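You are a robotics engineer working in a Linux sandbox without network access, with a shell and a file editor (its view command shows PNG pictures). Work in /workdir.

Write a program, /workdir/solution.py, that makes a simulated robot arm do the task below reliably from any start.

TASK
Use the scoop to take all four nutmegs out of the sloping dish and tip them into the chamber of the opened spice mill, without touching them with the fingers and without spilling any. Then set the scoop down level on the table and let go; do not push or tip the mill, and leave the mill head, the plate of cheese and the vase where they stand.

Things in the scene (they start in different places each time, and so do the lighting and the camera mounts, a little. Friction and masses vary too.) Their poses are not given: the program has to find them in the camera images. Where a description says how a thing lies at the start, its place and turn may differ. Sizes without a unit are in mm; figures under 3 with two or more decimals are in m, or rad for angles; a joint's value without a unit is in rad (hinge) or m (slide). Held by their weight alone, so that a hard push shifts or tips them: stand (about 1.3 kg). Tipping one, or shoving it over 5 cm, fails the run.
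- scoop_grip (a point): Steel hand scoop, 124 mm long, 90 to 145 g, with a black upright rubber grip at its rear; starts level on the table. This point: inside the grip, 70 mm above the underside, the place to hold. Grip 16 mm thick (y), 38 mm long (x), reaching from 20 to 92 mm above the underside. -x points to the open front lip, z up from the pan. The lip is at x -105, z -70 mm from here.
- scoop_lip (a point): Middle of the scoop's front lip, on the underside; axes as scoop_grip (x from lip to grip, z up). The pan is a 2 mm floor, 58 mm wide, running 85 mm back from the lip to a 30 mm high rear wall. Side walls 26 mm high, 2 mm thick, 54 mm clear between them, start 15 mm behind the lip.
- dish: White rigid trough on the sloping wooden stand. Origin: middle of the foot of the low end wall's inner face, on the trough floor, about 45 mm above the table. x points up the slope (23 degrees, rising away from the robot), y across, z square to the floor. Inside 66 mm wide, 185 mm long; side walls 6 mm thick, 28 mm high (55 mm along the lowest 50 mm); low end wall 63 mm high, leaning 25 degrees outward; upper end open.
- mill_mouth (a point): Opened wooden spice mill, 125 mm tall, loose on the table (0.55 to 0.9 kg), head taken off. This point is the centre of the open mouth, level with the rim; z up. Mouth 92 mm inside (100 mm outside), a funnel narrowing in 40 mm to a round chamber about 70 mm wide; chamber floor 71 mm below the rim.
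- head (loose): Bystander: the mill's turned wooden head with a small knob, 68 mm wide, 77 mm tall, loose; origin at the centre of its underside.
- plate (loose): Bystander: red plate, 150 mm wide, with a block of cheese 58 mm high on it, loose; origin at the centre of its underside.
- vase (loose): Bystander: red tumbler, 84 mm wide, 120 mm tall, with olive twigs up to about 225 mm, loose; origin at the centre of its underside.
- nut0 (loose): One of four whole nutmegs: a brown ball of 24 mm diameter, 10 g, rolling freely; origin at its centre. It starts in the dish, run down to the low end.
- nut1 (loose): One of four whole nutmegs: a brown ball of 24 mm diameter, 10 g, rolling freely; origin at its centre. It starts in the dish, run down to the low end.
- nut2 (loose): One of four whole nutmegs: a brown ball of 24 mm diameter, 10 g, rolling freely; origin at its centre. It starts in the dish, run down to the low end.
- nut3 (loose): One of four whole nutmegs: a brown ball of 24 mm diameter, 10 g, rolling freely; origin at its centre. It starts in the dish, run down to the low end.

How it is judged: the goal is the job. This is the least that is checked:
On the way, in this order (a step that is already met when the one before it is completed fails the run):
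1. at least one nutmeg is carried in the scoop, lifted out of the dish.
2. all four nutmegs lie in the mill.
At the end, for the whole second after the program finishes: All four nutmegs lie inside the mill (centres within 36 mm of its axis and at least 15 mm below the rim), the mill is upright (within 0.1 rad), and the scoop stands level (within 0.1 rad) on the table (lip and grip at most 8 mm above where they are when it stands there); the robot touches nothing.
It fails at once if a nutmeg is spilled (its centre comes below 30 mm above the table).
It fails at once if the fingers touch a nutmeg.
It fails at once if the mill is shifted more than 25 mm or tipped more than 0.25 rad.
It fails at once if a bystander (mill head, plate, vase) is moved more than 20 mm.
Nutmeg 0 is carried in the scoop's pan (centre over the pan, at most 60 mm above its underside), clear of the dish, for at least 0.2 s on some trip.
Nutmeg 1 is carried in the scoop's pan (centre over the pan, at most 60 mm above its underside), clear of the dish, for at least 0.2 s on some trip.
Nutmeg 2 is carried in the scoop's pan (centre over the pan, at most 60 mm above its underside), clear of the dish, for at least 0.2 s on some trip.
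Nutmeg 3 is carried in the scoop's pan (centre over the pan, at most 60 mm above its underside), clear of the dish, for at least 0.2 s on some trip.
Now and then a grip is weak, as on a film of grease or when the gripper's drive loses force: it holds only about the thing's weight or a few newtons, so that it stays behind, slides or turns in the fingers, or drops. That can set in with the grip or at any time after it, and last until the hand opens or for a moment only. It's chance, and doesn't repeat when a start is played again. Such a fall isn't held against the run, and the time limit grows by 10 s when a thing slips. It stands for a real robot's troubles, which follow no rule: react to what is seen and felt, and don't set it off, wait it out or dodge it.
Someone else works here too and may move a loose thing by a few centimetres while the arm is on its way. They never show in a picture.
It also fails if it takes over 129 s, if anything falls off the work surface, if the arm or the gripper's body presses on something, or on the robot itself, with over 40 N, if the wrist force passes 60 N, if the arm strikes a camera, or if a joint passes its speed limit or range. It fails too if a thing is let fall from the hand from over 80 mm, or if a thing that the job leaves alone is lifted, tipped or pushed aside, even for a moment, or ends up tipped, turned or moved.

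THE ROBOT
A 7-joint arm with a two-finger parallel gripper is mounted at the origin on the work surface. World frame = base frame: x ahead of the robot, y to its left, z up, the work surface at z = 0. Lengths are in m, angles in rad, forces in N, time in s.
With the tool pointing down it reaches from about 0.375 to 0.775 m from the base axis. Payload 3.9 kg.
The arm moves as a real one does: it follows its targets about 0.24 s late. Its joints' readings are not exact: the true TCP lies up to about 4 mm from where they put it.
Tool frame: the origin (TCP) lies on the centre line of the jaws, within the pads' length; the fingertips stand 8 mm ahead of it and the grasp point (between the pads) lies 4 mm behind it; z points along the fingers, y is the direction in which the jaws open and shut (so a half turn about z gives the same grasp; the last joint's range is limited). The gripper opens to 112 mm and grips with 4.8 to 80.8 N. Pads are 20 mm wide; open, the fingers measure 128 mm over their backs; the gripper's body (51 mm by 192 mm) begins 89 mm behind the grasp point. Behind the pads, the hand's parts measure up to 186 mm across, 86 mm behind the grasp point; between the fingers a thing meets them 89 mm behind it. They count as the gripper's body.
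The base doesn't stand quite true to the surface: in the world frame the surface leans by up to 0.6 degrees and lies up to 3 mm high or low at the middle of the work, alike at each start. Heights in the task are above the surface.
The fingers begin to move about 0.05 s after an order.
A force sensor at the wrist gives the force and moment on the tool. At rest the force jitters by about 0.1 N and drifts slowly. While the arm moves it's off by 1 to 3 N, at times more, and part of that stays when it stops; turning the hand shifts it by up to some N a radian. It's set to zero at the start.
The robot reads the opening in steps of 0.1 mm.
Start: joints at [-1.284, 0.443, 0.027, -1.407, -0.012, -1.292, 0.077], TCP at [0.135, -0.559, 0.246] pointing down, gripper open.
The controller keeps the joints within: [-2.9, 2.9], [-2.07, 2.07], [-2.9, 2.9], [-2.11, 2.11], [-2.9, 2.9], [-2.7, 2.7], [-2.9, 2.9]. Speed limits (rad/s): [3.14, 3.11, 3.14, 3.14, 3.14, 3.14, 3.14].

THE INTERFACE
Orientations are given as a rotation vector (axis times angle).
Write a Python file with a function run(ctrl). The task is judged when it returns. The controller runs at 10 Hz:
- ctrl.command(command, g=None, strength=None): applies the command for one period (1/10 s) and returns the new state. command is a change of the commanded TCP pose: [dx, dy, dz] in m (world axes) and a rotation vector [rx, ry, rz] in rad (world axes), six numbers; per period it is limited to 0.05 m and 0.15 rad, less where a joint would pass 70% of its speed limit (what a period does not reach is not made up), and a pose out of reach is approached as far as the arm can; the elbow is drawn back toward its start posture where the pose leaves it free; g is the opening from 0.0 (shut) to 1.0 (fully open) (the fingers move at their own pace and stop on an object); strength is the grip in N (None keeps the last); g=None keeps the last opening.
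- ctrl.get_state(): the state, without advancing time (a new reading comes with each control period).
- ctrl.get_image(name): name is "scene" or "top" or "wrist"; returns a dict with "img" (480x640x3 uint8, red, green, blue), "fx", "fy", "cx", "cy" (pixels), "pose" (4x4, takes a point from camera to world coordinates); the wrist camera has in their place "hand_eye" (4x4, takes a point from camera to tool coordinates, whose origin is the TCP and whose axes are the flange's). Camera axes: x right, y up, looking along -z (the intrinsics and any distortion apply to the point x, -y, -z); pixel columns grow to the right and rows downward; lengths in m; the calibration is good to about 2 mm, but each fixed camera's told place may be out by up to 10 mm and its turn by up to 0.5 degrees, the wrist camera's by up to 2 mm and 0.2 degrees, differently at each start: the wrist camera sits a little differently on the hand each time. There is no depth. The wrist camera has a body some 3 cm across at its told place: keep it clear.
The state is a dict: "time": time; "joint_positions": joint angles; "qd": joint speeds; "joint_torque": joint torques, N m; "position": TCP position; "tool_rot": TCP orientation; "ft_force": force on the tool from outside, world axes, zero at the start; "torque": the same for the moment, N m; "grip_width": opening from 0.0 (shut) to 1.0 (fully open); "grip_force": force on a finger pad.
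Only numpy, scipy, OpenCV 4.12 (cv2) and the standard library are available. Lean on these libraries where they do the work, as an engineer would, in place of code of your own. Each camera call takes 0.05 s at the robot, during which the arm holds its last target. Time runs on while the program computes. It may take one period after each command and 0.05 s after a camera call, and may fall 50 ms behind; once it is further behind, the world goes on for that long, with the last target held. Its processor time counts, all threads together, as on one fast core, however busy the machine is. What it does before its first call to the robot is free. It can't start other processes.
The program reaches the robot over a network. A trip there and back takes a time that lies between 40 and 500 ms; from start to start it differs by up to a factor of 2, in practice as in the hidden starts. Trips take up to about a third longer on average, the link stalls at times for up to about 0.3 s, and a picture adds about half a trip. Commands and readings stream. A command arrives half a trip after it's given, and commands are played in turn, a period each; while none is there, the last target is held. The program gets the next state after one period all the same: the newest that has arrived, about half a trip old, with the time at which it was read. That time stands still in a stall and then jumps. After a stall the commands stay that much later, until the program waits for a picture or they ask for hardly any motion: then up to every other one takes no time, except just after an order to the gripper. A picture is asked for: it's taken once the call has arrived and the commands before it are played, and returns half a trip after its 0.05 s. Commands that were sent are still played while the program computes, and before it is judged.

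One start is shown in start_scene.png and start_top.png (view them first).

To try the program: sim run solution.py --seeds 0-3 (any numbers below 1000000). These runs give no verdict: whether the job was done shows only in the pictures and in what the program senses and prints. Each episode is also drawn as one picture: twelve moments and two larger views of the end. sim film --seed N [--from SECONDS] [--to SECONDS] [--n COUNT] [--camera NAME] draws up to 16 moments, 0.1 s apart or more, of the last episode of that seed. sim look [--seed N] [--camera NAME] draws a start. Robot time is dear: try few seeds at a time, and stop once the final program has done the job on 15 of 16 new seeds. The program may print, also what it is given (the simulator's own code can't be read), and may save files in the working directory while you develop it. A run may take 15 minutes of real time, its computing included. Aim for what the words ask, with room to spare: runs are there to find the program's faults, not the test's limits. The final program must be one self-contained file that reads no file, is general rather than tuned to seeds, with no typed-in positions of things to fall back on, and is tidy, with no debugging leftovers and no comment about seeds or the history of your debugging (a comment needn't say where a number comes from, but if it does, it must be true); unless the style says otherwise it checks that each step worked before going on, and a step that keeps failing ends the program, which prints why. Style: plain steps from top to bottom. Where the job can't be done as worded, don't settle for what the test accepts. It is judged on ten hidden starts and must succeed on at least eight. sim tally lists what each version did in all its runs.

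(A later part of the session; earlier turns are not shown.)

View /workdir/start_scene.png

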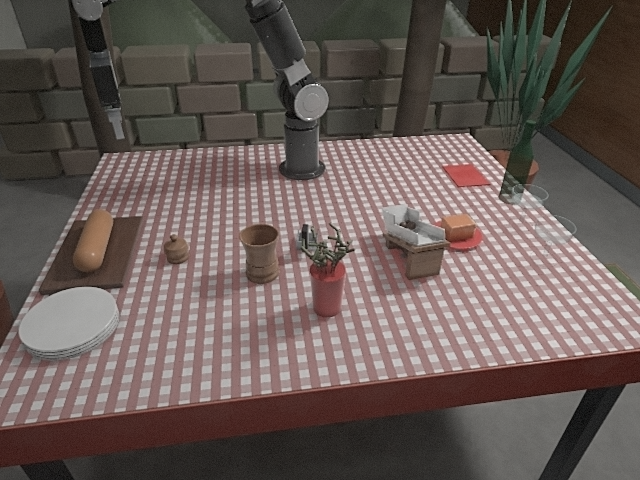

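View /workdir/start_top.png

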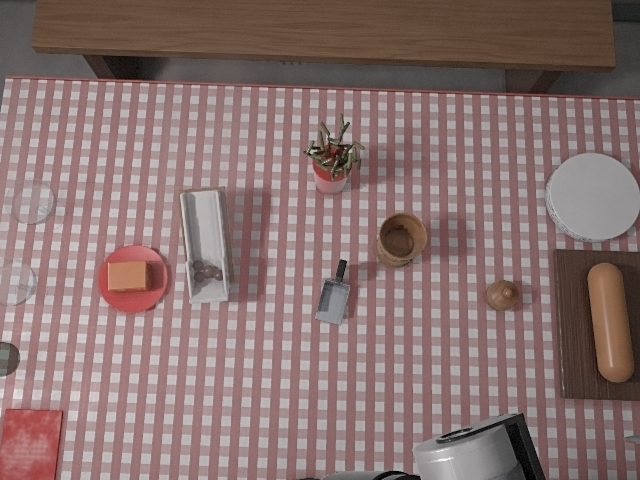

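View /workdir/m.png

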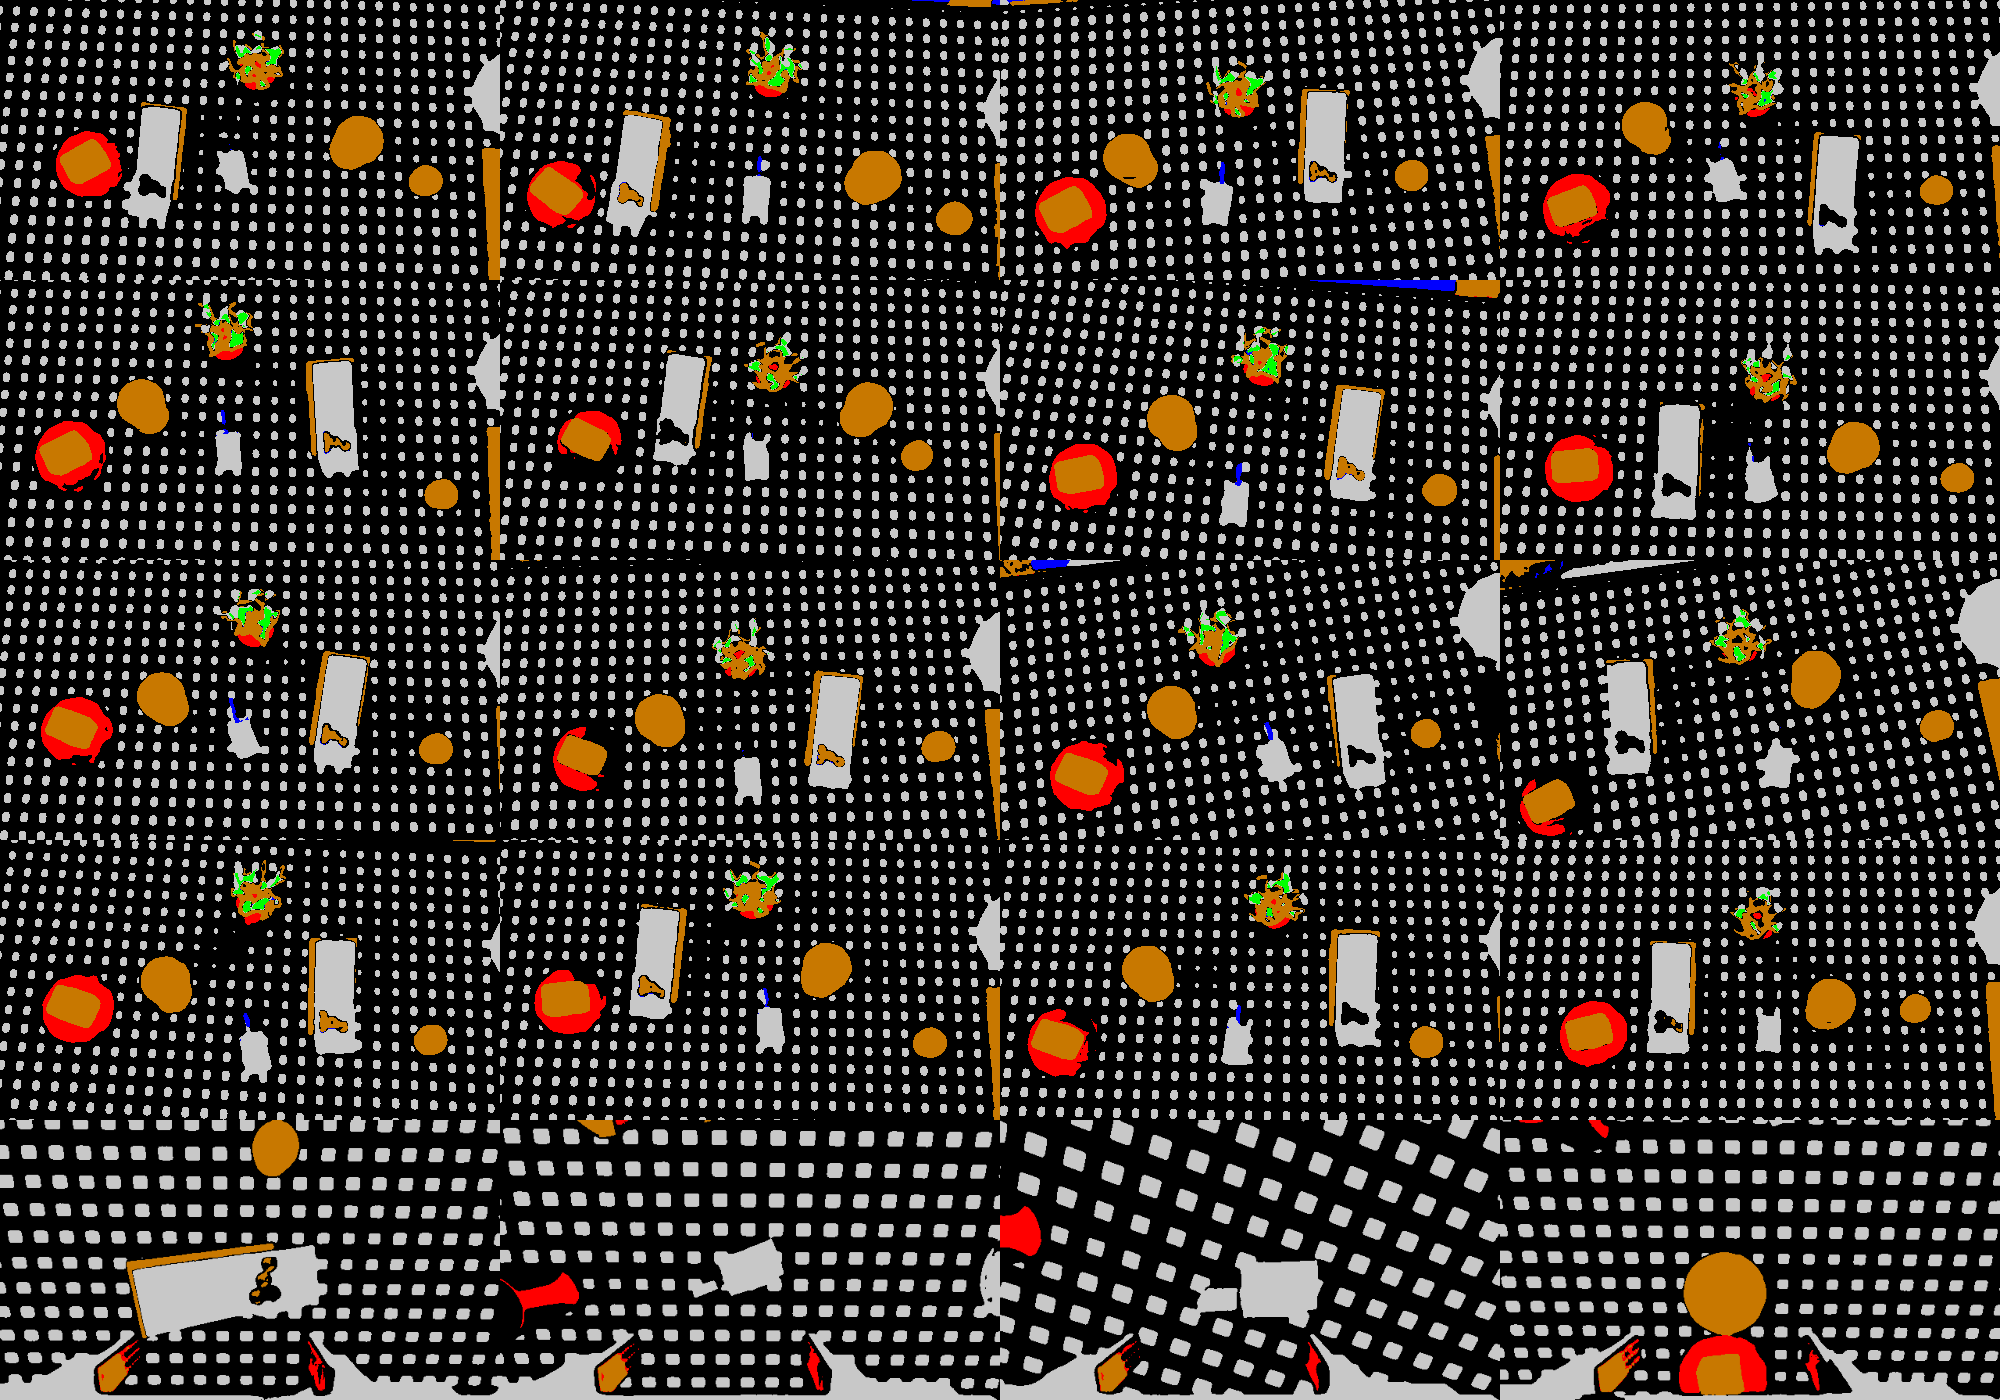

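```bash
cd /workdir; cat > part_vision.py <<'E'
import cv2
import numpy as np
from scipy.ndimage import map_coordinates
from scipy.spatial.transform import Rotation

cv2.setNumThreads(1)
MM = 0.001
DEG = np.pi / 180


class Failed(Exception):
    """A step that cannot be made to work; the text says why."""


# ---------------------------------------------------------------- poses (4x4)

def pose(xyz=(0, 0, 0), rotvec=(0, 0, 0)):
    T = np.eye(4)
    T[:3, :3] = Rotation.from_rotvec(rotvec).as_matrix()
    T[:3, 3] = xyz
    return T


def shift(x=0.0, y=0.0, z=0.0):
    return pose((x, y, z))


def turn(x=0.0, y=0.0, z=0.0):
    return pose(rotvec=(x, y, z))


def inv(T):
    return np.linalg.inv(T)


def apply(T, points):
    return np.asarray(points) @ T[:3, :3].T + T[:3, 3]


def rotvec_of(T):
    return Rotation.from_matrix(T[:3, :3]).as_rotvec()


def heading(T):
    return np.arctan2(T[1, 0], T[0, 0])


def apart(A, B):
    """Distance and angle between two poses."""
    D = inv(A) @ B
    return np.linalg.norm(D[:3, 3]), np.linalg.norm(rotvec_of(D))


# ---------------------------------------------------------------- shapes (given in mm)

def box(xs, ys, zs, frame=np.eye(4)):
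    low, high = np.sort(np.array([xs, ys, zs]) * MM, axis=1).T
    return frame @ shift(*(low + high) / 2), (high - low) / 2


class Shape:
    """Points along a thing's edges, and the boxes that can hide them."""

    def __init__(self, lines, boxes, spacing):
        points, tangents = [], []
        for line in lines:
            line = np.array(line, float)
            for a, b in zip(line[:-1], line[1:]):
                length = np.linalg.norm(b - a)
                n = max(1, int(length / spacing))
                points += [a + (b - a) * (i + 0.5) / n for i in range(n)]
                tangents += [(b - a) / length] * n
        self.points, self.tangents = np.array(points) * MM, np.array(tangents)
        self.boxes = boxes


def mirrored(lines):
    return lines + [[(x, -y, z) for x, y, z in line] for line in lines]


def ring(radius, z):
    return [(radius * np.cos(a), radius * np.sin(a), z) for a in np.linspace(0, 2 * np.pi, 73)]


SLOPE = 23 * DEG        # of the dish's floor
LEAN = 25 * DEG         # of its end wall
WALL_TOP = (-63 * np.tan(LEAN), 63)

# The scoop's frame has its origin at the lip.
SCOOP = Shape(
    mirrored([[(0, 0, 1), (0, 29, 1), (15, 29, 1)],
              [(15, 29, 26), (85, 29, 26)],
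              [(15, 29, 0), (85, 29, 0)],
              [(87, 0, 30), (87, 29, 30)],
              [(86, 0, 92), (86, 8, 92), (124, 8, 92), (124, 0, 92)],
              [(86, 8, 20), (124, 8, 20), (124, 8, 92)],
              [(86, 8, 30), (86, 8, 92)]]),
    [box((0, 87), (-29, 29), (0, 2)), box((85, 87), (-29, 29), (0, 30)),
     box((15, 87), (27, 29), (0, 26)), box((15, 87), (-27, -29), (0, 26)),
     box((86, 124), (-8, 8), (20, 92))], 2.5)

DISH = Shape(
    mirrored([[(185, 39, 28), (50, 39, 28), (50, 39, 55), (-25, 39, 55)],
              [(185, 33, 28), (50, 33, 28), (50, 33, 55), (-25, 33, 55)],
              [(185, 0, 0), (185, 33, 0)],
              [(185, 33, 0), (185, 33, 28)],
              [(WALL_TOP[0], 0, WALL_TOP[1]), (WALL_TOP[0], 39, WALL_TOP[1])]]),
    [box((0, 185), (-39, 39), (-6, 0))]
    + [box((0, 185), (33 * s, 39 * s), (0, 28)) for s in (1, -1)]
    + [box((-25, 50), (33 * s, 39 * s), (0, 55)) for s in (1, -1)], 3)

MILL = Shape([ring(50, 0)], [], 3)


def hand_boxes(tool, opening):
    """The parts of the gripper that the wrist camera cannot see past."""
    half = opening * 56
    boxes = [box((-30, 21), (-200, 200), (-150, -89), tool)]
    for s in (1, -1):
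        boxes.append(box((-12, 12), (s * (half - 1), s * (half + 10)), (-89, 9), tool))
        boxes.append(box((-15, 15), (s * (half + 4), s * (half + 40)), (-89, -28), tool))
    return boxes


def placed(boxes, T):
    return [(T @ frame, half) for frame, half in boxes]


def hidden(eye, points, boxes):
    """Which points lie behind one of the boxes, seen from the eye."""
    result = np.zeros(len(points), bool)
    for frame, half in boxes:
        back = inv(frame)
        start = apply(back, eye)
        ray = apply(back, points) - start + 1e-12
        inner = half - 0.3 * MM
        t = np.stack([(-inner - start) / ray, (inner - start) / ray])
        enter, leave = t.min(0).max(1), t.max(0).min(1)
        result |= (enter < leave) & (enter < 1) & (leave > 0)
    return result


# ---------------------------------------------------------------- pictures

class View:
    """A picture, where it was taken from, and its colour masks."""

    def __init__(self, shot, tool=None, opening=None):
        self.tool = tool
        self.camera = shot["pose"] if tool is None else tool @ shot["hand_eye"]
        self.boxes = [] if tool is None else hand_boxes(tool, opening)
        self.eye = self.camera[:3, 3]
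        self.focal = shot["fx"]
        K = np.array([[shot["fx"], 0, -shot["cx"]], [0, -shot["fy"], -shot["cy"]], [0, 0, -1]])
        self.P = K @ inv(self.camera)[:3]
        self.rgb = cv2.GaussianBlur(shot["img"].astype(np.float32), (0, 0), 0.8) + 4
        r, g, b = cv2.split(self.rgb)
        red, yellow = (r - g) / (r + g), (g - b) / (g + b)
        self.masks = {
            "grey": red < 0.04,
            "black": (g < 0.5 * np.median(g)) & (red < 0.12) & (yellow < 0.06),
            "brown": (red > 0.05) & (yellow > 0.025),
            "green": (red < 0.05) & (yellow > 0.05),
        }
        # Edges are sought in brightness and in hue together.
        self.layers = cv2.merge([np.log(g), 4 * red, 4 * yellow])

    def project(self, points):
        h = points @ self.P[:, :3].T + self.P[:, 3]
        return h[..., :2] / h[..., 2:]

    def sees(self, points, boxes=()):
        uv = self.project(points)
        inside = np.all((uv > 8) & (uv < (632, 472)), axis=1)
        return inside & ~hidden(self.eye, points, self.boxes + list(boxes))

    def sample(self, image, uv):
        flat = uv.reshape(-1, uv.shape[-2], 2).astype(np.float32)
        values = cv2.remap(image, flat, None, cv2.INTER_LINEAR, borderMode=cv2.BORDER_REPLICATE)
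        return values.reshape(uv.shape[:-1] + image.shape[2:])

    def plan(self, mask, z, corner, size, cell):
        """A mask drawn as seen from straight above on the level z; rows run along y."""
        grid = np.array([[cell, 0, corner[0]], [0, cell, corner[1]], [0, 0, z], [0, 0, 1]])
        return cv2.warpPerspective(self.masks[mask].astype(np.float32), self.P @ grid, size,
                                   flags=cv2.INTER_LINEAR | cv2.WARP_INVERSE_MAP)


def rectangle(x0, x1, half):
    return [(x0, -half), (x1, -half), (x1, half), (x0, half)]


# Patches of colour that make up each thing from above: mask, height, outline.
SCOOP_PATCHES = [("grey", 0.012, rectangle(0, 87, 29)), ("black", 0.070, rectangle(86, 124, 10))]
DISH_PATCHES = [("grey", 0.100, rectangle(-50, 170, 39))]
MILL_PATCHES = [("brown", 0.125, [p[:2] for p in ring(52, 0)])]
TWIG_PATCHES = [("green", 0.190, [p[:2] for p in ring(50, 0)])]


def match(view, patches, centre, reach, yaws=(0.0,), cell=4 * MM):
    """Best x, y and heading of a set of patches within reach of the centre, and its score."""
    rim = int(max(np.abs(outline).max() for _, _, outline in patches) * MM / cell) + 10
    cells = np.ceil(np.array(reach) / cell).astype(int)
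    corner = np.array(centre[:2]) - (cells + rim) * cell
    size = tuple(int(n) for n in 2 * (cells + rim) + 1)
    plans = [view.plan(mask, z, corner, size, cell) for mask, z, _ in patches]
    best = (-np.inf, None, None)
    for yaw in yaws:
        score = 0
        for plan, (_, _, outline) in zip(plans, patches):
            corners = np.array(outline) @ turn(z=yaw)[:2, :2].T * MM / cell + rim
            inside = np.zeros((2 * rim + 1,) * 2, np.uint8)
            cv2.fillPoly(inside, [np.round(corners * 16).astype(np.int32)], 1, shift=4)
            border = cv2.dilate(inside, cv2.getStructuringElement(cv2.MORPH_ELLIPSE, (11, 11))) - inside
            kernel = (inside / inside.sum() - border / border.sum()).astype(np.float32)
            score = score + cv2.matchTemplate(plan, kernel, cv2.TM_CCORR) / len(patches)
        _, top, _, where = cv2.minMaxLoc(score)
        if top > best[0]:
            best = (top, corner + (np.array(where) + rim) * cell, yaw)
    return best[1], best[2], best[0]


def edge_samples(view, shape, T, boxes):
    """A shape's visible edge points, with the normals of their edges in the picture."""
    world = apply(T, shape.points)
    along = view.project(apply(T, shape.points + MM * shape.tangents)) - view.project(world)
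    length = np.linalg.norm(along, axis=1)
    keep = view.sees(world, placed(shape.boxes, T) + list(boxes)) & (length > 0.2 * np.median(length))
    return shape.points[keep], (along[:, ::-1] * (1, -1) / length[:, None])[keep]


def edge_strength(view, uv, normals):
    step = view.sample(view.layers, uv + 0.8 * normals) - view.sample(view.layers, uv - 0.8 * normals)
    return np.linalg.norm(step, axis=-1)


def snap(view, shape, T, reach, swing, boxes=()):
    """Slide and turn a pose on the table to where its edges agree best with the picture."""
    points, normals = edge_samples(view, shape, T, boxes)
    if len(points) < 20:
        return T
    world, normals = apply(T, points[::2]), normals[::2]
    middle = shift(*world.mean(0))
    steps = np.arange(-reach, reach + 1e-6, 1.5 * MM)
    slides = np.array([(x, y, 0) for x in steps for y in steps])
    best = (-np.inf, T)
    for yaw in np.arange(-swing, swing + 1e-6, 1.5 * DEG):
        swung = middle @ turn(z=yaw) @ inv(middle)
        uv = view.project(apply(swung, world) + slides[:, None])
        score = np.minimum(edge_strength(view, uv, normals), 0.3).mean(1)
        if score.max() > best[0]:
            best = (score.max(), shift(*slides[score.argmax()]) @ swung @ T)
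    return best[1]


def fit(views, shape, T, spread, boxes=(), windows=(4, 3, 2, 1.5, 1.5)):
    """Fit a pose to the edges in the views; spread says how far each of its six axes may be out.

    Returns the pose and the share of its edge points that lie on an edge.
    """
    start, x, share = T, np.zeros(6), 0.0
    spread = np.array(spread)
    for window in windows:
        offsets = np.arange(-2 * window, 2 * window + 0.01, 0.25)
        rows, errors, strong = [], [], []
        for view in views:
            points, normals = edge_samples(view, shape, T, boxes)
            if len(points) < 20:
                continue
            uv = view.project(apply(T, points))
            across = normals[:, None]
            profile = edge_strength(view, uv[:, None] + offsets[:, None] * across, across)
            peaks = profile * (profile >= cv2.dilate(profile, np.ones((1, 5), np.uint8)))
            peaks[:, [0, -1]] = 0
            pick = (peaks * np.exp(-0.5 * (offsets / window) ** 2)).argmax(1)
            errors.append(offsets[pick])
            strong.append(np.clip(peaks[np.arange(len(pick)), pick] / 0.15, 0, 1) ** 2)
            moved = [view.project(apply(start @ pose(*np.split(x + d, 2)), points)) for d in np.eye(6) * 1e-5]
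            rows.append(np.stack([((m - uv) * normals).sum(1) / 1e-5 for m in moved], axis=1))
        if not rows:
            return start, 0.0
        J, error, strong = np.vstack(rows), np.concatenate(errors), np.concatenate(strong)
        dx = np.zeros(6)
        for _ in range(4):
            weight = 0.2 * strong / (1 + ((error - J @ dx) / (0.4 * window)) ** 2)
            dx = np.linalg.solve(J.T * weight @ J + np.diag(spread ** -2), J.T * weight @ error - x / spread ** 2)
        x += dx
        T = start @ pose(*np.split(x, 2))
        share = np.mean((strong > 0.3) & (np.abs(error - J @ dx) < 1.5))
    return T, share
E
cat > dv.py <<'E'
import pickle,time,glob
from part_vision import *
np.set_printoptions(precision=4,suppress=True,linewidth=150)
def draw(v,items,crop=None,k=3):
    im=np.clip(v.rgb[...,::-1]*1.2,0,255).astype(np.uint8); im=cv2.resize(im,None,fx=k,fy=k,interpolation=cv2.INTER_CUBIC)
    for sh,T in items:
        p,n=edge_samples(v,sh,T,())
        for u in v.project(apply(T,p)): cv2.circle(im,tuple(np.round(((u+.5)*k-.5)*4).astype(int)),4,(0,255,0),-1,shift=2)
    if crop: x,y,w,h=crop; im=im[y*k:(y+h)*k,x*k:(x+w)*k]
    return im
def mk(s):
    if 'hand_eye' in s: return View(s,pose(s['s']['position'],s['s']['tool_rot']),s['s']['grip_width'])
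    return View(s)
def eul(T): return np.r_[T[:3,3]*1000,Rotation.from_matrix(T[:3,:3]).as_euler('ZYX',degrees=True)].round(1)
E
cat > t2.py <<'E'
from dv import *
s,l=pickle.load(open('d/p1.pkl','rb')); V=[mk(x) for x in s]
t=time.time()
Y=np.arange(-40,41,4)*DEG
r=[match(V[0],p,(.58,0),(.3,.42),y) for p,y in ((SCOOP_PATCHES,Y),(DISH_PATCHES,Y),(MILL_PATCHES,[0]),(TWIG_PATCHES,[0]))]
print(r,time.time()-t)
out=[]
for i in (2,3,4):
    t=time.time()
    xy,yaw,sc=match(V[i],DISH_PATCHES,r[1][0],(.06,.06),r[1][1]+np.arange(-12,13,3)*DEG)
    T=shift(*xy,.045)@turn(z=yaw)@turn(y=-SLOPE); T1=snap(V[i],DISH,T,.015,4.5*DEG); T2,q=fit([V[i]],DISH,T1,[.005]*3+[.01,.01,.05])
    print(eul(T),sc,eul(T1),eul(T2),q,time.time()-t)
T2,q=fit(V[2:5],DISH,T2,[.005]*3+[.01,.01,.05]); print(eul(T2),q)
out.append(draw(V[3],[(DISH,T2)],(120,140,360,180),4)); o2=draw(V[4],[(DISH,T2)],(260,200,180,140),4)
for i in (5,6):
    xy,yaw,sc=match(V[i],SCOOP_PATCHES,r[0][0],(.06,.06),r[0][1]+np.arange(-12,13,3)*DEG)
    T=shift(*xy,0)@turn(z=yaw); T1=snap(V[i],SCOOP,T,.009,6*DEG); T2,q=fit([V[i]],SCOOP,T1,[.005]*3+[.01,.01,.05])
    print(eul(T),sc,eul(T1),eul(T2),q)
T2,q=fit(V[4:7],SCOOP,T2,[.005]*3+[.01,.01,.05]); print(eul(T2),q)
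out.append(np.hstack([o2,draw(V[6],[(SCOOP,T2)],(240,145,180,140),4)]))
xy,yaw,sc=match(V[7],MILL_PATCHES,r[2][0],(.06,.06)); T=snap(V[7],MILL,shift(*xy,.125),.009,0); T2,q=fit([V[7]],MILL,T,[.005,.005,.004,.005,.005,.001]); print(xy,sc,eul(T2),q)
out.append(np.hstack([draw(V[7],[(MILL,T2)],(200,150,180,140),4)]*2))
cv2.imwrite('m.png',np.vstack(out))
E
python3 t2.py
```

View /workdir/m.png

```text
[(array([0.372, 0.   ]), np.float64(0.2792526803190927), 0.6048382520675659), (array([ 0.46 , -0.228]), np.float64(0.06981317007977318), 0.7571843862533569), (array([0.5  , 0.264]), 0, 0.8206555247306824), (array([0.716, 0.052]), 0, 0.19722534716129303)] 0.0725712776184082
[ 476. -240.   45.    7.  -23.   -0.] 0.6473930478096008 [ 473. -243.   45.    7.  -23.   -0.] [ 473.5 -244.    47.     7.3  -23.1   -0. ] 0.9222520107238605 0.0975804328918457
[ 472. -244.   45.    7.  -23.   -0.] 0.662847101688385 [ 472.  -245.5   45.     7.   -23.    -0. ] [ 472.6 -245.3   45.1    7.5  -23.2   -0.1] 0.7521367521367521 0.0920867919921875
[ 476. -244.   45.    7.  -23.   -0.] 0.6159468293190002 [ 471.5 -244.    45.     7.   -23.    -0. ] [ 473.  -244.    48.2    7.3  -22.7    0. ] 0.6948640483383686 0.09828472137451172
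[ 473.1 -244.2   47.6    7.4  -22.6    0.3] 0.7328897338403042
[384. -20.   0.  19.   0.   0.] 0.640257716178894 [384.5 -20.3   0.   20.5   0.    0. ] [385.7 -22.9  -5.4  22.1  -0.    0.2] 0.7400881057268722
[384. -16.   0.  19.   0.   0.] 0.6751999258995056 [385.7 -25.9   0.   23.5   0.    0. ] [384.6 -24.8  -5.3  22.9   0.1   0.2] 0.6294820717131474
[384.5 -23.7  -2.9  22.3  -0.4   0.3] 0.6608832807570978
[0.516 0.252] 0.8894064426422119 [514.  254.2 122.2  -0.    0.   -0. ] 0.7222222222222222
```

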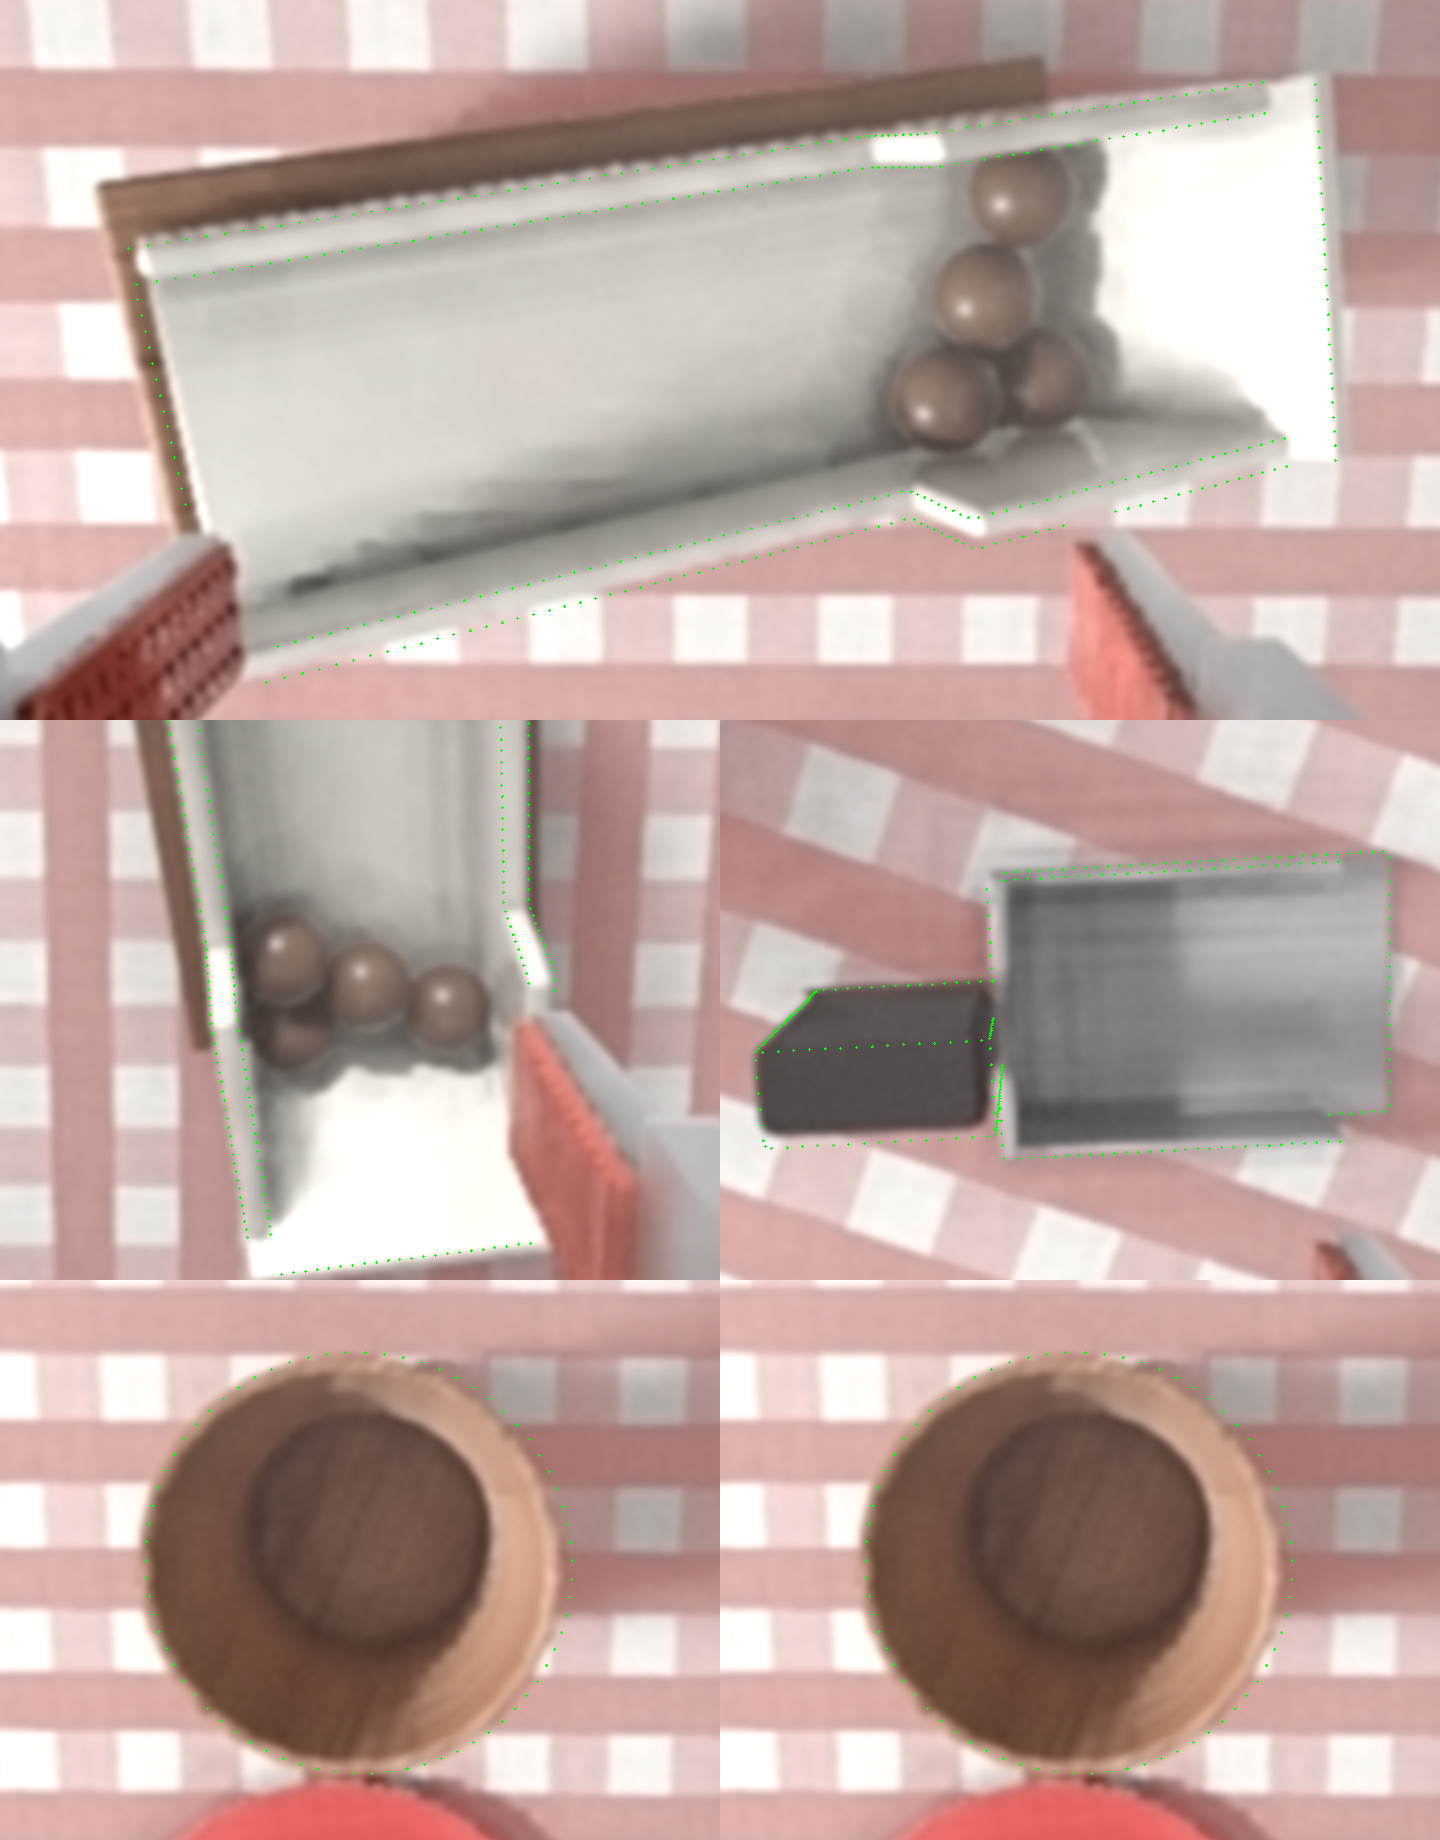

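```bash
cd /workdir; cat > t3.py <<'E'
from dv import *
from scipy.optimize import least_squares
s,l=pickle.load(open('d/p1.pkl','rb')); V=[mk(x) for x in s]
for i in (0,2,3,4,5,6,7):
    v=V[i]; n,lab,st,c=cv2.connectedComponentsWithStats(v.masks['grey'].astype(np.uint8))
    A=st[:,4]; ok=(A>.6*np.median(A))&(A<1.5*np.median(A))&(st[:,0]>1)&(st[:,1]>1)&(st[:,0]+st[:,2]<639)&(st[:,1]+st[:,3]<(345 if i else 479))&(A>.5*st[:,2]*st[:,3])
    c=c[ok]; H=v.P[:,[0,1,3]]; w=np.c_[c,np.ones(len(c))]@np.linalg.inv(H).T; w=w[:,:2]/w[:,2:]
    o=w[np.argmin(np.linalg.norm(c-(320,200),axis=1))]
    per=[]
    for k in (0,1):
        ps=np.arange(.02,.045,.00002); per.append(ps[np.argmax([abs(np.exp(2j*np.pi*w[:,k]/p).sum()) for p in ps])])
    ij=np.round((w-o)/per); g=np.abs((w-o)/per-ij).max(1)<.3; ij=ij[g]; c=c[g]
    def res(x,k=True):
        u=(c-(s[i]['cx'],s[i]['cy']))/s[i]['fx']; u=u*(1+(x[8] if k else 0)*(u**2).sum(1,keepdims=True))
        h=np.c_[ij,np.ones(len(ij))]@np.r_[x[:8],1].reshape(3,3).T
        return ((h[:,:2]/h[:,2:]-u)*s[i]['fx']).ravel()
    H0,_=cv2.findHomography(ij,(c-(s[i]['cx'],s[i]['cy']))/s[i]['fx']); x0=np.r_[H0.ravel()[:8],0]
    r=least_squares(res,x0,loss='soft_l1',f_scale=.3); r0=least_squares(res,x0,args=(False,),loss='soft_l1',f_scale=.3)
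    print(i,v.eye,len(c),np.array(per)*1000,'k',r.x[8],np.median(abs(r.fun)),np.median(abs(r0.fun)))
E
python3 t3.py
```

```text
0 [0.2541 0.0022 1.3897] 531 [39.9 39.9] k -0.00026026329927863817 0.07659141063091711 0.07693751093359205
2 [ 0.5064 -0.2904  0.4652] 148 [39.96 40.04] k 0.0002799706188977959 0.06985109310285384 0.07011938624520714
3 [ 0.5262 -0.2904  0.3851] 98 [39.9  39.94] k -3.239010551183752e-05 0.09359618445803145 0.09313327985357664
4 [ 0.5944 -0.2087  0.4372] 106 [40.14 40.22] k 0.000620870071144235 0.09072578253293642 0.08990732105194868
5 [ 0.4289 -0.0404  0.435 ] 144 [40.06 40.14] k -0.0007931581470428747 0.07234311299463758 0.07046974718970586
6 [ 0.473  -0.0418  0.3247] 73 [40.04 39.96] k -0.0004468086448543211 0.06930510626870867 0.0703690838132921
7 [0.4855 0.1957 0.4652] 152 [40.16 40.22] k -2.8791660336005815e-05 0.07534191839887738 0.07540332532855654
```

```bash
cd /workdir; sed -i 's|cv2.merge(\[np.log(g), 4 \* red, 4 \* yellow\])|cv2.merge([g, 2.5 * (r - g), 2.5 * (g - b)]) / np.median(g)|; s|(0, 0), 0.8) + 4|(0, 0), 0.7) + 4|' part_vision.py
sed -i 's/\*1.2,0/*1.0,0/' dv.py
cat > t2.py <<'E'
from dv import *
s,l=pickle.load(open('d/p1.pkl','rb')); V=[mk(x) for x in s]
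T=shift(.473,-.245,.045)@turn(z=7.4*DEG)@turn(y=-SLOPE)
for i in (2,4,3):
    T2,q=fit([V[i]],DISH,T,[.005]*3+[.01,.01,.05]); print(eul(T2),q)
a=draw(V[3],[(DISH,T2)],(140,150,330,165),6)
for i in (5,6):
    T2,q=fit([V[i]],SCOOP,shift(.385,-.0245,0)@turn(z=22.5*DEG),[.005]*3+[.01,.01,.05]); print(eul(T2),q)
b=draw(V[6],[(SCOOP,T2)],(242,170,180,90),11)
cv2.imwrite('m.png',np.vstack([a,b]))
E
python3 t2.py
```

View /workdir/m.png

```text
[ 473.5 -243.5   46.2    7.3  -23.1    0.1] 0.9731903485254692
[ 472.7 -244.1   47.4    7.4  -22.6    0.1] 0.7981927710843374
[ 472.5 -245.    44.6    7.4  -23.2    0. ] 0.8034188034188035
[385.7 -23.   -5.5  22.1   0.    0.3] 0.8105726872246696
[384.3 -24.6  -5.3  22.5   0.    0.3] 0.749003984063745
```

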